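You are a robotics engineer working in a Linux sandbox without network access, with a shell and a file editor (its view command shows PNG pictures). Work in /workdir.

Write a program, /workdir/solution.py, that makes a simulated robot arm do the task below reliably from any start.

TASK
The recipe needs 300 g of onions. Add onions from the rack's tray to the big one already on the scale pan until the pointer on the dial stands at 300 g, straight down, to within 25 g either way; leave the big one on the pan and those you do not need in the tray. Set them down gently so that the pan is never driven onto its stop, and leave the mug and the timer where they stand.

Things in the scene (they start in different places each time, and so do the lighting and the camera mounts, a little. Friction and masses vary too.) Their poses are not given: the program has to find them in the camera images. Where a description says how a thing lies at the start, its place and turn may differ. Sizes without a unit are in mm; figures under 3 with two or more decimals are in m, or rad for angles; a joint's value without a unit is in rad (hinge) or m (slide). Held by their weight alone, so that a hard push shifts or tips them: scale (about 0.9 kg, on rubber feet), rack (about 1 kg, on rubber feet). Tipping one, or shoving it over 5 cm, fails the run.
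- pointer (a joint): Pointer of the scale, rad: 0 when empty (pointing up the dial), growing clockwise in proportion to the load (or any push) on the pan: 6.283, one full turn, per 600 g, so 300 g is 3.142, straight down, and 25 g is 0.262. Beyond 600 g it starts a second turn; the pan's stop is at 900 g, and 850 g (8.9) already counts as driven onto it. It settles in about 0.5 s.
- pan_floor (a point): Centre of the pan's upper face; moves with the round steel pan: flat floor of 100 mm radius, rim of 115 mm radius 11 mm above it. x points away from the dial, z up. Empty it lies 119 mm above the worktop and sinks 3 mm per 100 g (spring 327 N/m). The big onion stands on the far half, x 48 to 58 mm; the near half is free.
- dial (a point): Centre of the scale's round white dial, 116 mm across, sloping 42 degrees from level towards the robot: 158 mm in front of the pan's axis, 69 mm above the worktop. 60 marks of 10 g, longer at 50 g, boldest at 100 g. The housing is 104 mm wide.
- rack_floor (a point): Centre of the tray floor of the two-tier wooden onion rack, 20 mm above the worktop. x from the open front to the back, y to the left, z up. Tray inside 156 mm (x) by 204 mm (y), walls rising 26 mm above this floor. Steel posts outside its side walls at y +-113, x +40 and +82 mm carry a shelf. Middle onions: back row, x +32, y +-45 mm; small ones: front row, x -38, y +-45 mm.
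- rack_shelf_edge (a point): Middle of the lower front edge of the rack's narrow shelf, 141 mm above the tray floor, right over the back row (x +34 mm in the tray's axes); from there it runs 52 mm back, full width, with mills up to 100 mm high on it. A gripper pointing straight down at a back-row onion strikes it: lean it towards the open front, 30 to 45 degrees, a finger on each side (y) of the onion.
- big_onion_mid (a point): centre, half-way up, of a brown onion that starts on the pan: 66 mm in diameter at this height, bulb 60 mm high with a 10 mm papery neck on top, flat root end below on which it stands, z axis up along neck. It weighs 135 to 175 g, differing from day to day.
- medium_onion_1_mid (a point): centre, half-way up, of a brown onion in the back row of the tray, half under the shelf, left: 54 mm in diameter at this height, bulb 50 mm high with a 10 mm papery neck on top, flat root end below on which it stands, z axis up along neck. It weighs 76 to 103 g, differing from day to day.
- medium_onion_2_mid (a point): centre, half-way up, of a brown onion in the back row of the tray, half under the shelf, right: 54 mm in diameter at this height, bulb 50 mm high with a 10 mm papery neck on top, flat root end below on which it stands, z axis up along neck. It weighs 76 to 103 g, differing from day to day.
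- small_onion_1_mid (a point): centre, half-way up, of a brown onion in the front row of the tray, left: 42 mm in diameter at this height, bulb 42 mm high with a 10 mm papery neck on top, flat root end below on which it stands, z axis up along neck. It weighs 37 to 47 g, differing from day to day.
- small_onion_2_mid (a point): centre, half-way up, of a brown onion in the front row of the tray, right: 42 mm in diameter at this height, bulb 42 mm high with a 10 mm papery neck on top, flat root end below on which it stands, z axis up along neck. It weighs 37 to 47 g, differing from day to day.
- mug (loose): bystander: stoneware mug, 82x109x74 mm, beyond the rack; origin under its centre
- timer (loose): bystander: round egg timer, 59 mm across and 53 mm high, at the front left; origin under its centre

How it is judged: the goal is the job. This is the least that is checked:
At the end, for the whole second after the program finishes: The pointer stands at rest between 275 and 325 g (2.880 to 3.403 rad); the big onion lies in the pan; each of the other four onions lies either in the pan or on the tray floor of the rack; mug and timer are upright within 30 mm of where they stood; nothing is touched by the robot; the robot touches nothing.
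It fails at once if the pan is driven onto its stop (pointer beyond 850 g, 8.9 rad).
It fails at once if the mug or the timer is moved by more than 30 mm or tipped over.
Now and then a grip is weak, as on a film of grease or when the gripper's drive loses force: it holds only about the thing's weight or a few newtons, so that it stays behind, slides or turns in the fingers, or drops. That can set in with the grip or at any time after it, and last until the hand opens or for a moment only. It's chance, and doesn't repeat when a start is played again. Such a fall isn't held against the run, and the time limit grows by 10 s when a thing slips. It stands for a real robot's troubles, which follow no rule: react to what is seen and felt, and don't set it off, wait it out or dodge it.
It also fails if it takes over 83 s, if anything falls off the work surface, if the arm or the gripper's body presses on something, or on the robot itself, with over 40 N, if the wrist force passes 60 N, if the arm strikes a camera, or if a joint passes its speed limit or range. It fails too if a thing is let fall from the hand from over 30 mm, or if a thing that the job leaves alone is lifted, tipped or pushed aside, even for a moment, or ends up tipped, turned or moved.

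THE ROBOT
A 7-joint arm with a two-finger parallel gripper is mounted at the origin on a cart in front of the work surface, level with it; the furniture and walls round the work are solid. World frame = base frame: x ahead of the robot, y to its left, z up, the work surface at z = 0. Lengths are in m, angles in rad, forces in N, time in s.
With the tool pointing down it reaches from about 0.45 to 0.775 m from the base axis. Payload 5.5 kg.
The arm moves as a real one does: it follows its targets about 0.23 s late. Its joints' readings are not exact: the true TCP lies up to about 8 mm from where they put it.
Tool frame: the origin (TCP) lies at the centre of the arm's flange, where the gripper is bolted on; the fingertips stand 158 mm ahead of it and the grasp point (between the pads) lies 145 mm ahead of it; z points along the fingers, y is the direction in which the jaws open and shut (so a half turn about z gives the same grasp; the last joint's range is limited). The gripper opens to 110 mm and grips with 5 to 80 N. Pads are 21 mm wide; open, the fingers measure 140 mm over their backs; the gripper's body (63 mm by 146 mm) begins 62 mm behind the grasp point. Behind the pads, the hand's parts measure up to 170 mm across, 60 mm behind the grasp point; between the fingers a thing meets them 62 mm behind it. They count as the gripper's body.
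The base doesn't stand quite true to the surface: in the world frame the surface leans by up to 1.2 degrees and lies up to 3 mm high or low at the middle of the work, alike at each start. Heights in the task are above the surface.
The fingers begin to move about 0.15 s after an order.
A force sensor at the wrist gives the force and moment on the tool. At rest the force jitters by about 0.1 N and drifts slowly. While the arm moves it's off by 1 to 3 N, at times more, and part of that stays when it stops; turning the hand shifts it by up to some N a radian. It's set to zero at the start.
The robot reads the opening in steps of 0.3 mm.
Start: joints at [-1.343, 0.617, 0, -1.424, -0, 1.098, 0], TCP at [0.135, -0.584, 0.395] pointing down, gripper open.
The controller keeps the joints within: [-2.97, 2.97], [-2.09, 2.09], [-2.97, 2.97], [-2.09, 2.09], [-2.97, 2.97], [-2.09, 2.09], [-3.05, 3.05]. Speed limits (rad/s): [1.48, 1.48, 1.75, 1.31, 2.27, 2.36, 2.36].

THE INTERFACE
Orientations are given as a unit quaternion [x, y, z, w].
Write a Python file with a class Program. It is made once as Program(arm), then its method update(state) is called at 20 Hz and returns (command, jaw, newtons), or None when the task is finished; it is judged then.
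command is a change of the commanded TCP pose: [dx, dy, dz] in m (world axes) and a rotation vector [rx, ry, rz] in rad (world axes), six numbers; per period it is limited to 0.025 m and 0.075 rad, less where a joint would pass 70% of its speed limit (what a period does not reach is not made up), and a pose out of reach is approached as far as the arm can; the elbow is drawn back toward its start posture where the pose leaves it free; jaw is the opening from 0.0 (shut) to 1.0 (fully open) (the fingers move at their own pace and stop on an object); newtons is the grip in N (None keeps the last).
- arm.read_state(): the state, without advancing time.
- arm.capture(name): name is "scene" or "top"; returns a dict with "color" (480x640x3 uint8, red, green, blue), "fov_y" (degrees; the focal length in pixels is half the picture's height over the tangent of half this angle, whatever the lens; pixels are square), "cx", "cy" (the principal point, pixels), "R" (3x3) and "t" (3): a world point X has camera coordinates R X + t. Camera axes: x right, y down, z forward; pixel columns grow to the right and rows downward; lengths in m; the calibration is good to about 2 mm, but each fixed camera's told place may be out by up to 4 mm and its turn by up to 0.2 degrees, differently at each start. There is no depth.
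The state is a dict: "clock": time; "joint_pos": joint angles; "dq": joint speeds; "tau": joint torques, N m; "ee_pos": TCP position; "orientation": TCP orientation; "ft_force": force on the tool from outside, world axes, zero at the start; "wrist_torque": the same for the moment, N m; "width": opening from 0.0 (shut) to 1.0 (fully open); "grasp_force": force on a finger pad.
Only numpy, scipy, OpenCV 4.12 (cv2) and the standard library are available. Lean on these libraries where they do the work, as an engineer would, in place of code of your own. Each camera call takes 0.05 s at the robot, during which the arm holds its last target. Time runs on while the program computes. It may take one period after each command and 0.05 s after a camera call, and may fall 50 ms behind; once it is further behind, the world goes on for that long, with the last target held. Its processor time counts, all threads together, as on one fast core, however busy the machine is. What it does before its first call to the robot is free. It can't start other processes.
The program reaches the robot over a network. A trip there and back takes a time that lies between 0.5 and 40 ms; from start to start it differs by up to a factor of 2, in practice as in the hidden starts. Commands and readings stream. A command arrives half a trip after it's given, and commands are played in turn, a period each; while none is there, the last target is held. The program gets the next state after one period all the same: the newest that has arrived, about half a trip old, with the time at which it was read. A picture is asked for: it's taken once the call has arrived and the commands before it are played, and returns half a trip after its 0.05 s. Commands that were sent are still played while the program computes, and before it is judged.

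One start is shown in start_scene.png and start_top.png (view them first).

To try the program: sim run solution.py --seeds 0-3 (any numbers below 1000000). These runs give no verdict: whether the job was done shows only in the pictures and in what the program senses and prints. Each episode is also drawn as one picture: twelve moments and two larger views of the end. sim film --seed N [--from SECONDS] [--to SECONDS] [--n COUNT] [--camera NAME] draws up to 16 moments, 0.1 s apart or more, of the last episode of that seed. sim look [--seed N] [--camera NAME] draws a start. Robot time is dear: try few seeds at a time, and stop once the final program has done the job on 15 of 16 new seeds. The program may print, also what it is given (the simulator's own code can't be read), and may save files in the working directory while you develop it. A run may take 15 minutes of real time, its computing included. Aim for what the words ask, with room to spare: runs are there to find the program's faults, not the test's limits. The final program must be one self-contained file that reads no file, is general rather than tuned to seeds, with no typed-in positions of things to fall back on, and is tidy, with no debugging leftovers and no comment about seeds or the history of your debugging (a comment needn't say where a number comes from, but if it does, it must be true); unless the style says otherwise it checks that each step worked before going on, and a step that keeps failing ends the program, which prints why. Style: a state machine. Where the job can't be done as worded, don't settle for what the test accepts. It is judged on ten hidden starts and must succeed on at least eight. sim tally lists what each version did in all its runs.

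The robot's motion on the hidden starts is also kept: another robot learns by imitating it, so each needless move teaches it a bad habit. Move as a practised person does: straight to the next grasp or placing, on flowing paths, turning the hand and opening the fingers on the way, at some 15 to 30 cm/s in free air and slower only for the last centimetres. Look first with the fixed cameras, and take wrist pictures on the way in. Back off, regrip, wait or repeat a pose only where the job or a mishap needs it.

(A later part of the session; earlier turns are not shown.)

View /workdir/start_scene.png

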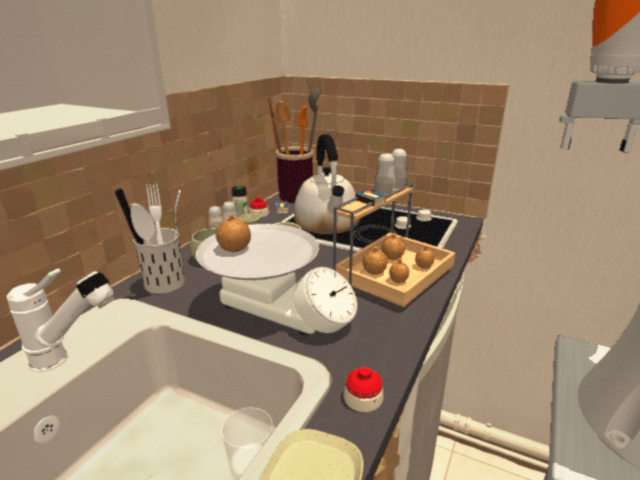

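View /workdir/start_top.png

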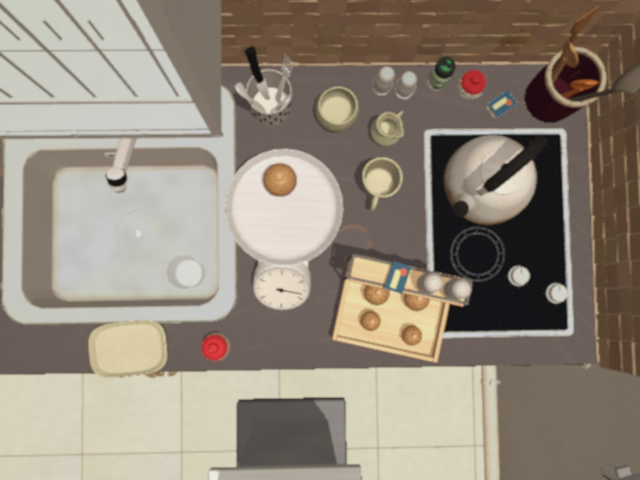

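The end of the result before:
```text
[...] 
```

```bash
cd /workdir; sed -n '140,/^class Hand/p' solution.py; awk 'length>120' solution.py; python3 -m pyflakes solution.py 2>&1 | head
```

```text


def circle(radius, z, count=90):
    """Points and tangents of a level circle."""
    a = np.linspace(0, 2 * np.pi, count, endpoint=False)
    return (np.column_stack([radius * np.cos(a), radius * np.sin(a), np.full(count, z)]),
            np.column_stack([-np.sin(a), np.cos(a), np.zeros(count)]))


def box_edges(low, high, eye, outline_only=False, spacing=0.005):
    """Points and tangents on those edges of a box that face the eye."""
    corner = np.array([low, high], float)
    facing = np.array([eye < corner[0], eye > corner[1]], int)
    points, tangents = [], []
    for axis, i, j in itertools.product(range(3), (0, 1), (0, 1)):
        a, b = (axis + 1) % 3, (axis + 2) % 3
        faces = facing[i, a] + facing[j, b]
        if faces == 1 or (faces == 2 and not outline_only):
            along = np.arange(corner[0, axis] + spacing / 2, corner[1, axis], spacing)
            points.append(np.roll(grid(along, corner[i, a], corner[j, b]), axis, 1))
            tangents.append(np.tile(np.eye(3)[axis], (len(along), 1)))
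    return np.vstack(points), np.vstack(tangents)


def pan_floor(grams):
    return PAN_HEIGHT - grams * PAN_SINK


def bearing(point):
    return np.arctan2(point[..., 1], point[..., 0])


# ---------------------------------------------------------------- seeing

class View:
    """A picture with its camera. `shift` (pixels) corrects the camera's told aim."""

    def __init__(self, shot, shift=(0, 0)):
        self.color = shot["color"].astype(np.float32)
        self.camera = Frame(-shot["R"].T @ shot["t"], shot["R"].T)
        self.focal = len(self.color) / 2 / np.tan(np.radians(shot["fov_y"]) / 2)
        self.centre = np.array([shot["cx"], shot["cy"]]) + shift

    def project(self, points):
        p = self.camera.local(points)
        return p[..., :2] / p[..., 2:] * self.focal + self.centre

    def at_height(self, pixel, z):
        ray = self.camera.axes @ np.append((pixel - self.centre) / self.focal, 1)
        return self.camera.origin + ray * (z - self.camera.origin[2]) / ray[2]

    def size(self, length, point):
        """How many pixels a length at that point spans."""
        return self.focal * length / self.camera.local(point)[2]

    def mask(self, points):
        """1 inside the convex outline of the points, 0 elsewhere."""
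        hull = cv2.convexHull(np.rint(self.project(points)).astype(np.int32))
        return cv2.fillConvexPoly(np.zeros(self.color.shape[:2], np.float32), hull, 1)

    def grey(self):
        return cv2.cvtColor(self.color, cv2.COLOR_RGB2GRAY)

    def yellowness(self):
        return cv2.transform(self.color, np.array([[0.5, 0.5, -1]]))

    def redness(self):
        color = cv2.GaussianBlur(self.color, (0, 0), 0.8) + 4
        return np.log(color[..., 0] / color[..., 1])


def sample(image, pixels):
    return cv2.remap(image, pixels.astype(np.float32), None, cv2.INTER_LINEAR,
                     borderMode=cv2.BORDER_REPLICATE)


def peak(scores):
    """Place (column, row; finer than a pixel) and height of a score map's maximum."""
    _, best, _, pixel = cv2.minMaxLoc(scores)
    patch = cv2.getRectSubPix(scores, (3, 3), pixel)
    weights = (patch - 0.6 * best).clip(0) + 1e-9
    return pixel + np.array([weights.sum(0), weights.sum(1)]) @ [-1, 0, 1] / weights.sum(), best


def ring_scores(image, radius, contrast, visible=None):
    """For each pixel, how much (up to 1) it looks like the centre of a brighter disc."""
    gx, gy = (cv2.Sobel(image, -1, *order, scale=1 / 8) for order in ((1, 0), (0, 1)))
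    weight = (1 if visible is None else visible) / np.sqrt(gx * gx + gy * gy + contrast ** 2)
    y, x = np.mgrid[-int(radius) - 2:int(radius) + 3, -int(radius) - 2:int(radius) + 3]
    distance = np.hypot(x, y).clip(1)
    ring = (1.2 - abs(distance - radius)).clip(0, 1)
    ring /= ring.sum()
    inward = (cv2.filter2D(gx * weight, -1, -ring * x / distance)
              + cv2.filter2D(gy * weight, -1, -ring * y / distance))
    return inward if visible is None else inward / cv2.filter2D(visible, -1, ring).clip(0.45)


def fit_edges(outlines, to_pixels, guess, span, steps=13):
    """Search guess +- span for the parameters that lay a model's edges on the pictures' edges.

    An outline is (view, image, points, tangents), and to_pixels(parameters, view, points)
    projects it. Returns the parameters and the mean edge strength (0 to 1).
    """
    guess, span = np.array(guess, float), np.array(span, float)
    pitch = 0.25
    offsets = np.arange(-14, 14 + pitch, pitch)
    profiles, slopes = [], []
    for view, image, points, tangents in outlines:
        pixels = to_pixels(guess, view, points)
        along = to_pixels(guess, view, points + 1e-3 * tangents) - pixels
        along /= np.linalg.norm(along, axis=1, keepdims=True)
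        normal = along[:, ::-1] * [1, -1]
        across = pixels[:, None] + offsets[:, None] * normal[:, None]
        values = sum(sample(image, across + k * along[:, None]) for k in (-1, 0, 1)) / 3
        values = cv2.GaussianBlur(values, (13, 1), 2.0)
        rise = np.linalg.norm(np.atleast_3d(np.gradient(values, pitch, axis=1)), axis=2)
        profiles.append(rise / (rise + 20))
        slopes.append(np.column_stack([((to_pixels(guess + d, view, points) - pixels) * normal).sum(1)
                                       for d in np.diag(span)]))
    profiles, slopes = np.vstack(profiles), np.vstack(slopes)
    best, width = np.zeros(len(span)), 1.0
    for count in (steps, 5, 5, 5):
        trials = best + width * grid(*[np.linspace(-1, 1, count)] * len(span))
        index = np.rint((trials @ slopes.T - offsets[0]) / pitch).astype(int)
        scores = profiles[np.arange(len(profiles)), index.clip(0, len(offsets) - 1)].mean(1)
        best, width = trials[scores.argmax()], width * 2 / (count - 1)
    return guess + best * span, scores.max()


def locate_scale(top, scene):
    """The scale's frame, and the shift that brings the scene camera into line with the top one."""
    grey = top.grey()
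    z = pan_floor(BIG.typical) + PAN_RIM
    rim = circle(PAN_RADIUS, z)
    pixel, score = peak(ring_scores(grey, top.size(PAN_RADIUS, top.at_height(top.centre, z)), 4))
    if score < 0.35:
        raise Failure("the scale's pan is not to be seen")
    (x, y), _ = fit_edges([(top, top.color, *rim)], lambda p, view, q: view.project(q + [*p, 0]),
                          top.at_height(pixel, z)[:2], [0.005, 0.005])
    shift, _ = fit_edges([(scene, scene.color, *rim)], lambda p, view, q: view.project(q + [x, y, 0]) + p,
                         [0, 0], [8, 8], 17)

    def hub_contrast(yaw):
        dial = Frame.upright(x, y, 0, yaw) * DIAL
        face, hub = (sample(grey, top.project(dial.world(circle(r, POINTER_HEIGHT, 30)[0]))[None])
                     for r in (0.025, 0.003))
        return np.sort(face[0])[6] - hub.mean()

    return Frame.upright(x, y, 0, max(np.radians(np.arange(-45, 45, 0.5)), key=hub_contrast)), shift


def locate_rack(top, scene):
    """The rack's frame, at the height of the worktop: its place from above, its height from the side."""
    half = TRAY_INSIDE + TRAY_WALL
    wood, cell = top.yellowness(), 0.004
    xs, ys = np.arange(0.25, 0.95, cell), np.arange(-0.6, 0.5, cell)
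    plan = sample(wood, top.project(grid(xs, ys, TRAY_TOP)).reshape(len(xs), len(ys), 2))
    patch = grid(*[np.arange(-42, 43) * cell] * 2, 0).reshape(85, 85, 3)
    matches = []
    for yaw in np.radians(np.arange(-60, 61, 4)):
        outside = (abs(Frame.upright(0, 0, 0, yaw).local(patch)[..., :2]) - half).max(2)
        band, around = abs(outside + 0.015) < 0.015, abs(outside - 0.01) < 0.01
        (column, row), score = peak(cv2.filter2D(plan, -1, band / band.sum() - around / around.sum()))
        matches.append((score, xs[0] + row * cell, ys[0] + column * cell, yaw))
    _, x, y, yaw = max(matches)

    def outline(view, wanted):
        eye = Frame.upright(x, y, 0, yaw).local(view.camera.origin)
        points, tangents = box_edges([*-half, TRAY_BOTTOM], [*half, TRAY_TOP], eye, outline_only=True)
        return points[wanted(points)], tangents[wanted(points)]

    for span in ([0.02, 0.012, 0.08], [0.003, 0.003, 0.02]):
        (x, y, yaw), score = fit_edges(
            [(top, wood, *outline(top, lambda q: q[:, 0] < SHELF[0][0] - 0.01))],
            lambda p, view, q: view.project(Frame.upright(p[0], p[1], 0, p[2]).world(q)), [x, y, yaw], span)
    if score < 0.25:
        raise Failure("the rack is not to be seen")
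    (z, _), _ = fit_edges(
        [(scene, scene.yellowness(), *outline(scene, lambda q: q[:, 2] == TRAY_TOP))],
        lambda p, view, q: view.project(Frame.upright(x + p[1], y, p[0], yaw).world(q)), [0, 0], [0.008, 0.005])
    return Frame.upright(x, y, z, yaw)


def locate_bystanders(top, known):
    """Solids round whatever looks like the mug (its handle any way round) or the timer and is not yet known."""
    solids = []
    for image, contrast, radius, level, extent, height in (
            (top.grey(), 4, 0.041, 0.074, 0.068, 0.074),
            (top.redness().clip(0.6), 0.1, 0.027, 0.030, 0.031, 0.053)):
        size = top.size(radius, top.at_height(top.centre, level))
        scores = ring_scores(image, size, contrast)
        while (found := peak(scores))[1] > 0.5:
            x, y, _ = top.at_height(found[0], level)
            if min(solid.distance([[x, y, 0.06]])[0] for solid in known) > 0.05:
                solids.append(Solid(Frame([x, y, 0]), [0, 0, 0], [0, 0, height], extent))
            cv2.circle(scores, np.rint(found[0]).astype(int), int(2 * size), 0, -1)
    return solids


def find_onions(top, scale, rack, grams):
    """The onions that can be seen from above: in the pan, in the tray or on the worktop nearby."""
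    middle, pan_z, table_z = (scale.origin + rack.origin) / 2, pan_floor(grams), rack.origin[2]
    nearby = top.mask(middle + circle(0.3, 0)[0])
    in_pan = top.mask(scale.world(circle(PAN_FLOOR_RADIUS, pan_z + SMALL.mid_height)[0]))
    pan = top.mask(scale.world(circle(PAN_RADIUS, pan_z + PAN_RIM)[0]))
    shelf, mills = (top.mask(rack.world(grid(*zip(*box)))) for box in (SHELF, MILLS))
    uncovered = cv2.erode((1 - pan) * (1 - shelf) * (1 - mills), np.ones((3, 3)))
    redness = top.redness()
    brown = (redness > 0.2) & (redness < 0.58) & (top.color[..., 0] > 1.6 * top.color[..., 2])

    scores = {}
    for kinds, floor, visible, region in ((KINDS, pan_z, pan, in_pan),
                                          ((MEDIUM, SMALL), table_z, uncovered, nearby * (1 - in_pan))):
        column, row, columns, rows = cv2.boundingRect(region.astype(np.uint8))
        crop = np.s_[max(row - 20, 0):row + rows + 20, max(column - 20, 0):column + columns + 20]
        for kind in kinds:
            size = top.size(0.98 * kind.radius, middle + [0, 0, floor + kind.mid_height])
            box = (int(1.4 * size) | 1,) * 2
            filled = cv2.blur(brown[crop] * visible[crop], box) > 0.6 * cv2.blur(visible[crop], box) + 0.02
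            scores[kind, floor] = np.zeros_like(region)
            scores[kind, floor][crop] = ring_scores(redness[crop], size, 0.015, visible[crop]) * region[crop] * filled

    onions = []
    while scores:
        kind, floor = max(scores, key=lambda key: scores[key].max())
        pixel, score = peak(scores[kind, floor])
        if score < 0.5:
            break
        if floor == pan_z:
            place = "pan"
        elif all(abs(rack.local(top.at_height(pixel, TRAY_TOP))[:2]) < TRAY_INSIDE):
            place, floor = "tray", floor + TRAY_FLOOR
        else:
            place = "worktop"
        onions.append(Onion(kind, top.at_height(pixel, floor + kind.mid_height), place, score > 0.72))
        taken = int(top.size(kind.radius + 0.012, onions[-1].centre))
        for other in scores.values():
            cv2.circle(other, np.rint(pixel).astype(int), taken, 0, -1)
        if sum(onion.kind is kind for onion in onions) == kind.count:
            scores = {key: value for key, value in scores.items() if key[0] is not kind}
    return onions


def hand_offset(sightings, opening):
    """Where the cameras see the hand, less where the joints put it; from pairs of view and tool frame."""
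    outlines = []
    for view, tool in sightings:
        eye = tool.local(view.camera.origin)
        parts = [box_edges(*HOUSING, eye)]
        for inner in (opening / 2, -opening / 2 - FINGER_THICKNESS):
            parts.append(box_edges([-FINGER_WIDTH / 2, inner, 0.1],
                                   [FINGER_WIDTH / 2, inner + FINGER_THICKNESS, TIP_DEPTH], eye, True))
        points, tangents = (np.vstack(part) for part in zip(*parts))
        outlines.append((view, view.color, tool.world(points), tangents @ tool.axes.T))
    return fit_edges(outlines, lambda p, view, q: view.project(q + p), [0, 0, 0], [0.016] * 3, 15)


class Dial:
    """Reads the pointer in a fixed camera's pictures, against the dial's own marks.

    Lengths on the dial are in mm; angles run clockwise from its zero.
    """

    HALF = 64                     # of the straightened picture, at 1 mm to the pixel
    ACROSS = np.arange(-5, 5.1, 0.5)

    def __init__(self, view, scale):
        span = np.arange(-self.HALF, self.HALF + 1) * 1e-3
        face, self.pixels = (
            view.project((scale * DIAL).world(grid(span, -span, height))).reshape(len(span), len(span), 2)
            for height in (0, POINTER_HEIGHT))
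        ink = self.ink(view, face).clip(0, 0.4)
        angles, along = np.radians(np.arange(0, 360, 30)), np.arange(43, 51)
        self.axes, self.hub = np.eye(2), np.zeros(2)

        def boldness(hub):
            return self.strip(ink, angles[::2, None], along, 0, hub).sum()

        self.hub = max(self.HALF + grid(*[np.arange(-8, 9, 2.0)] * 2), key=boldness)
        sin, cos, radius = np.sin(angles), np.cos(angles), along.mean()
        effects = np.column_stack([-sin, cos, -radius * sin * sin, radius * cos * cos])
        for _ in range(3):
            marks = self.strip(ink, angles[:, None, None], along[:, None], self.ACROSS, self.hub).mean(1)
            marks -= marks.min(1, keepdims=True)
            weights = marks.max(1)
            up, right, tilt, slant = np.linalg.lstsq(effects * weights[:, None], self.middle(marks) * weights)[0]
            self.hub, self.axes = self.hub + [up, right], self.axes + [[0, tilt], [slant, 0]]

    @staticmethod
    def ink(view, pixels):
        """The straightened dial: 0 on blank paper, up to 1 on thin dark lines."""
        face = sample(view.grey(), pixels)
        paper = cv2.morphologyEx(face, cv2.MORPH_CLOSE, cv2.getStructuringElement(cv2.MORPH_ELLIPSE, (15, 15)))
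        return 1 - face / paper.clip(1)

    def strip(self, ink, angle, along, across, hub):
        """The ink along and across a ray from the hub."""
        sin, cos = np.sin(angle), np.cos(angle)
        points = np.stack([along * cos - across * sin, along * sin + across * cos], -1) @ self.axes.T + hub
        return map_coordinates(ink, np.moveaxis(points, -1, 0), order=1)

    def middle(self, strips):
        """Where the line lies in each cross-section."""
        darkness = strips ** 3 + 1e-9
        return darkness @ self.ACROSS / darkness.sum(1)

    def read(self, view):
        """Grams on the dial (within one turn), or None if no pointer stands out."""
        ink, along = self.ink(view, self.pixels), np.arange(10, 42)
        rays = np.median(self.strip(ink, np.radians(np.arange(360))[:, None], along, 0, self.hub), axis=1)
        if rays.max() < 0.12:
            return None
        angle = np.radians(rays.argmax())
        middle = self.middle(self.strip(ink, angle, along[:, None], self.ACROSS, self.hub))
        slope_alone, slope_from_hub = np.polyfit(along, middle, 1)[0], middle @ along / (along @ along)
        return (angle + (slope_alone + slope_from_hub) / 2) / (2 * np.pi) % 1 * GRAMS_PER_TURN


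# ---------------------------------------------------------------- planning

@dataclass
class Solid:
    """A box, widened by `radius` in its x-y plane and by `swell` all round; with `wall`, only its sides."""
    frame: Frame
    low: list
    high: list
    radius: float = 0.0
    swell: float = 0.0
    wall: float = 0.0

    def distance(self, points):
        low, high = np.array(self.low), np.array(self.high)
        x, y, z = np.abs(self.frame.local(points) - (low + high) / 2).T - (high - low)[:, None] / 2
        flat = np.sqrt(x.clip(0) ** 2 + y.clip(0) ** 2) + np.minimum(np.maximum(x, y), 0) - self.radius
        if self.wall:
            flat = abs(flat) - self.wall / 2
        return np.sqrt(flat.clip(0) ** 2 + z.clip(0) ** 2) + np.minimum(np.maximum(flat, z), 0) - self.swell


def furniture(scale, rack, grams):
    """The worktop, the rack and the scale as solids."""
    wall, floor = TRAY_INSIDE + TRAY_WALL / 2, pan_floor(grams)
    return [
        Solid(rack, [-1, -1, -0.1], [1, 1, 0]),
        Solid(rack, [*-wall, 0], [*wall, TRAY_FLOOR]),
        Solid(rack, [*-wall, 0], [*wall, TRAY_TOP], wall=TRAY_WALL),
        *(Solid(rack, [0.040, y, 0], [0.082, y, SHELF[1][2]], 0.003) for y in (-0.113, 0.113)),
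        Solid(rack, *SHELF),
        Solid(rack, *MILLS),
        Solid(scale, [-0.13, -0.052, 0], [0.08, 0.052, 0.095]),
        Solid(scale * DIAL, [0, 0, -0.06], [0, 0, 0.005], 0.063),
        Solid(scale, [0, 0, floor - 0.005], [0, 0, floor], PAN_FLOOR_RADIUS + 0.008),
        Solid(scale, [0, 0, floor + 0.003], [0, 0, floor + PAN_RIM], PAN_RADIUS - 0.004, wall=0.008)]


def onion_solid(onion):
    return Solid(Frame(onion.centre), [0, 0, 0], [0, 0, 0.007], swell=onion.kind.radius)


def hand_rotation(poses):
    return Rotation.from_euler("ZY", np.stack([poses[..., 3], np.pi - poses[..., 4]], -1))


def backed_off(poses, distance):
    """The poses drawn back along the fingers."""
    result = np.array(poses)
    result[..., :3] -= hand_rotation(result).apply([0, 0, distance])
    return result


def wrist_distance(poses):
    return np.linalg.norm(backed_off(poses, GRASP_DEPTH - WRIST_DEPTH)[..., :3] - SHOULDER, axis=-1)


def within_reach(poses, nearest=NEAREST_WRIST):
    """The poses with no more lean than keeps the wrist away from the shoulder and the elbow off its limit."""
    length, span = GRASP_DEPTH - WRIST_DEPTH, poses[..., :3] - SHOULDER
    ahead = span[..., 0] * np.cos(poses[..., 3]) + span[..., 1] * np.sin(poses[..., 3])
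    cosine = (nearest ** 2 - length ** 2 - (span ** 2).sum(-1)) / (2 * length * np.hypot(ahead, span[..., 2]))
    most = np.arccos(cosine.clip(-1, 1)) - np.arctan2(ahead, span[..., 2])
    result = np.array(poses)
    result[..., 4] = np.where(cosine > -1, np.minimum(poses[..., 4], most), poses[..., 4])
    return result


def clearances(poses, opening, solids, held=None):
    """Gap between the hand, taken as a set of balls, and each solid: a row for each pose."""
    finger = (opening + FINGER_THICKNESS) / 2
    balls = np.vstack([
        grid([-0.004, 0.004], [-finger, finger], [0.151, 0.137, 0.120, 0.103], FINGER_THICKNESS / 2),
        grid(0, [-finger - 0.012, finger + 0.012], 0.084, 0.018),
        grid([-0.016, 0.016], np.linspace(-0.065, 0.065, 7), [0.018, 0.045, 0.072], 0.017),
        [[0, 0, -0.035, 0.058], [0, 0, WRIST_DEPTH, 0.09]],
        *([[0, 0, GRASP_DEPTH, held.radius]] if held else [])])
    points = (balls[:, :3] - [0, 0, GRASP_DEPTH]) @ hand_rotation(poses).as_matrix().transpose(0, 2, 1)
    points = (points + poses[:, None, :3]).reshape(-1, 3)
    return np.column_stack([(solid.distance(points).reshape(len(poses), -1) - balls[:, 3]).min(1)
                            for solid in solids])


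def crowding(gaps):
    """A cost that grows steeply as gaps close."""
    return np.exp(-gaps / 0.007).sum(-1)


def plan_grasp(onion, search, rack, others):
    """The pose and the opening that take the onion with most room among the other solids, or None."""
    under_shelf = onion.place == "tray" and rack.local(onion.centre)[0] > 0
    heading = rack.yaw if onion.place == "tray" else bearing(onion.centre)
    lean = np.radians(32 if under_shelf else 10)
    poses = grid(*onion.centre + [0, 0, 0.001], heading + np.radians(search.turns), lean + np.radians(search.leans))
    poses = within_reach(backed_off(poses, search.short))
    usable = ((wrist_distance(poses) < FARTHEST_WRIST) & (abs(poses[:, 4]) < MOST_LEAN)
              & (abs(poses[:, 4] * np.sin(poses[:, 3] - bearing(poses))) < MOST_SIDE_LEAN))
    usable &= clearances(poses, 2 * onion.kind.radius, others).min(1) > search.least_gap    # room to shut
    if not usable.any():
        return None
    poses, solids = poses[usable], [*others, onion_solid(onion)]
    way_in = [backed_off(poses, d) for d in np.linspace(0, 0.75 * straight_way(onion), 4)]
    options = []
    for play in (0.010, 0.013, 0.016, 0.021, 0.028):
        opening = 2 * onion.kind.radius + play
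        gaps = clearances(within_reach(np.vstack(way_in)), opening, solids).reshape(4, len(poses), -1).min(0)
        cost = crowding(gaps) + 0.4 * abs(poses[:, 3] - heading) + 0.8 * abs(poses[:, 4] - lean)
        options += [(cost[i], opening, i) for i in np.flatnonzero(gaps.min(1) > search.least_gap)]
    if not options:
        return None
    _, opening, best = min(options)
    return poses[best], opening


def straight_way(onion):
    """How far from the onion the hand moves along its fingers: further where it lies low between things."""
    return 0.16 if onion.place == "worktop" else 0.09


def plan_placing(kind, number, lean, height, scale, solids):
    """The pose that stands an onion on a free part of the pan. They go round its near half from the left."""
    angle = np.radians(118 + 75 * number)
    usual = 0.057 * np.array([np.cos(angle), np.sin(angle)])
    spots = grid(*[np.arange(-0.072, 0.073, 0.009)] * 2, height)
    spots = spots[np.hypot(spots[:, 0], spots[:, 1]) < PAN_FLOOR_RADIUS - kind.radius]
    room = np.min([solid.distance(scale.world(spots)) for solid in solids], 0).clip(0, kind.mid_height)
    spots = spots[np.argsort(np.linalg.norm(spots[:, :2] - usual, axis=1) - 20 * room)[:60]]
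    turns = np.repeat(np.radians([-15, 0, 15]), len(spots))
    spots = np.tile(spots, (3, 1))
    points = scale.world(spots)
    poses = within_reach(np.column_stack([points, bearing(points) + turns, np.full_like(turns, lean)]))
    cost = (crowding(clearances(poses, 2 * kind.radius + RELEASE_PLAY, solids, kind)) + 0.6 * abs(turns)
            + 15 * np.linalg.norm(spots[:, :2] - usual, axis=1) + 100 * (wrist_distance(poses) > FARTHEST_WRIST))
    return poses[cost.argmin()]


def curve(controls, count=60):
    """A smooth run of poses from the first control pose to the last, rounding those between."""
    controls = np.array(controls)
    controls[1:-1] = within_reach(controls[1:-1], NEAREST_WRIST + 0.005)
    degree = min(2, len(controls) - 1)
    knots = np.r_[[0] * degree, np.linspace(0, 1, len(controls) - degree + 1), [1] * degree]
    return within_reach(BSpline(knots, controls, degree)(np.linspace(0, 1, count)), NEAREST_WRIST - 0.003)


def distances(path):
    return np.r_[0, np.linalg.norm(np.diff(path[:, :3], axis=0), axis=1).cumsum()]


def plan_path(leaving, arriving, opening, solids, held=None):
    """The shortest roomy curve that starts along the poses `leaving` and ends along `arriving`."""
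    candidates = []
    for share, inward, up in grid([0.2, 0.5, 0.8], [0, 0.025, 0.05, 0.08], [0, 0.025, 0.05, 0.08, 0.12, 0.18, 0.25]):
        via = leaving[-1] + share * (arriving[0] - leaving[-1])
        via[:3] += [-inward * np.cos(bearing(via)), -inward * np.sin(bearing(via)), up]
        controls = [*leaving, via, *arriving]
        legs = np.linalg.norm(np.diff(controls, axis=0)[:, :3], axis=1)
        candidates.append((legs.sum() + 0.05 * abs(share - 0.5), controls))
    best = (np.inf, None, None)
    for length, controls in sorted(candidates, key=lambda candidate: candidate[0]):
        if length > best[0]:
            break
        path = curve(controls)
        s = distances(path)
        checked = np.searchsorted(s, np.linspace(0.2, 0.8, 3) * s[-1] if s[-1] < 0.08
                                  else np.arange(0.035, s[-1] - 0.02, 0.015))
        gaps = clearances(path[checked], opening, solids, held).min(1)
        wanted = (0.2 * np.minimum(s, s[-1] - s)[checked]).clip(0, 0.02)
        cost = length + 12 * (wanted - gaps).clip(0).max()
        if cost < best[0]:
            best = (cost, path, gaps.min())
    if best[2] < -0.002:
        raise Failure("there is no free way for the hand")
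    return best[1]


def joint_steps(path, joints):
    """The least joint motion for each step along the path, starting from these joint angles."""
    turns = (hand_rotation(path[1:]) * hand_rotation(path[:-1]).inv()).as_rotvec()
    steps = []
    for motion in np.hstack([np.diff(path[:, :3], axis=0), turns]):
        link, origins, axes = Frame(np.zeros(3)), [], []
        for axis, angle, length in zip(JOINT_AXES, joints, LINKS):
            origins.append(link.origin)
            axes.append(link.axes @ axis)
            turn = cv2.Rodrigues(axis * angle)[0]
            link *= Frame(length * turn[:, 2], turn)
        jacobian = np.hstack([np.cross(axes, link.world([0, 0, GRASP_DEPTH]) - origins), axes]).T
        steps.append(np.linalg.lstsq(jacobian, motion)[0])
        joints = joints + steps[-1]
    return np.array(steps)


def timed(path, joints, end_speed):
    """The path as one pose per period: easing in and out, slower in bends and where a joint would race."""
    s = distances(path)
    step = np.diff(s).clip(1e-6)
    heading = np.diff(path[:, :3], axis=0) / step[:, None]
    curvature = np.linalg.norm(np.gradient(heading, axis=0), axis=1) / step
    limit = np.sqrt(BEND_ACCELERATION / curvature.clip(1e-6)).clip(CREEP_SPEED, CRUISE_SPEED)
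    for seconds in (np.linalg.norm(np.diff(path[:, 3:], axis=0), axis=1) / TURN_RATE,
                    (abs(joint_steps(path, joints)) / JOINT_SPEEDS).max(1)):
        limit = np.minimum(limit, step / seconds.clip(1e-6))
    limit, places = np.r_[CREEP_SPEED, limit, end_speed], np.r_[0, s[:-1] + step / 2, s[-1]]
    fine = np.linspace(0, s[-1], 400)
    speed = (limit + 3.5 * abs(places - fine[:, None])).min(1)
    clock = cumulative_trapezoid(1 / speed, fine, initial=0)
    reached = np.interp(np.linspace(0, clock[-1], int(clock[-1] / PERIOD) + 2)[1:], clock, fine)
    return np.column_stack([np.interp(reached, s, column) for column in path.T])


# ---------------------------------------------------------------- acting

class Hand:
```

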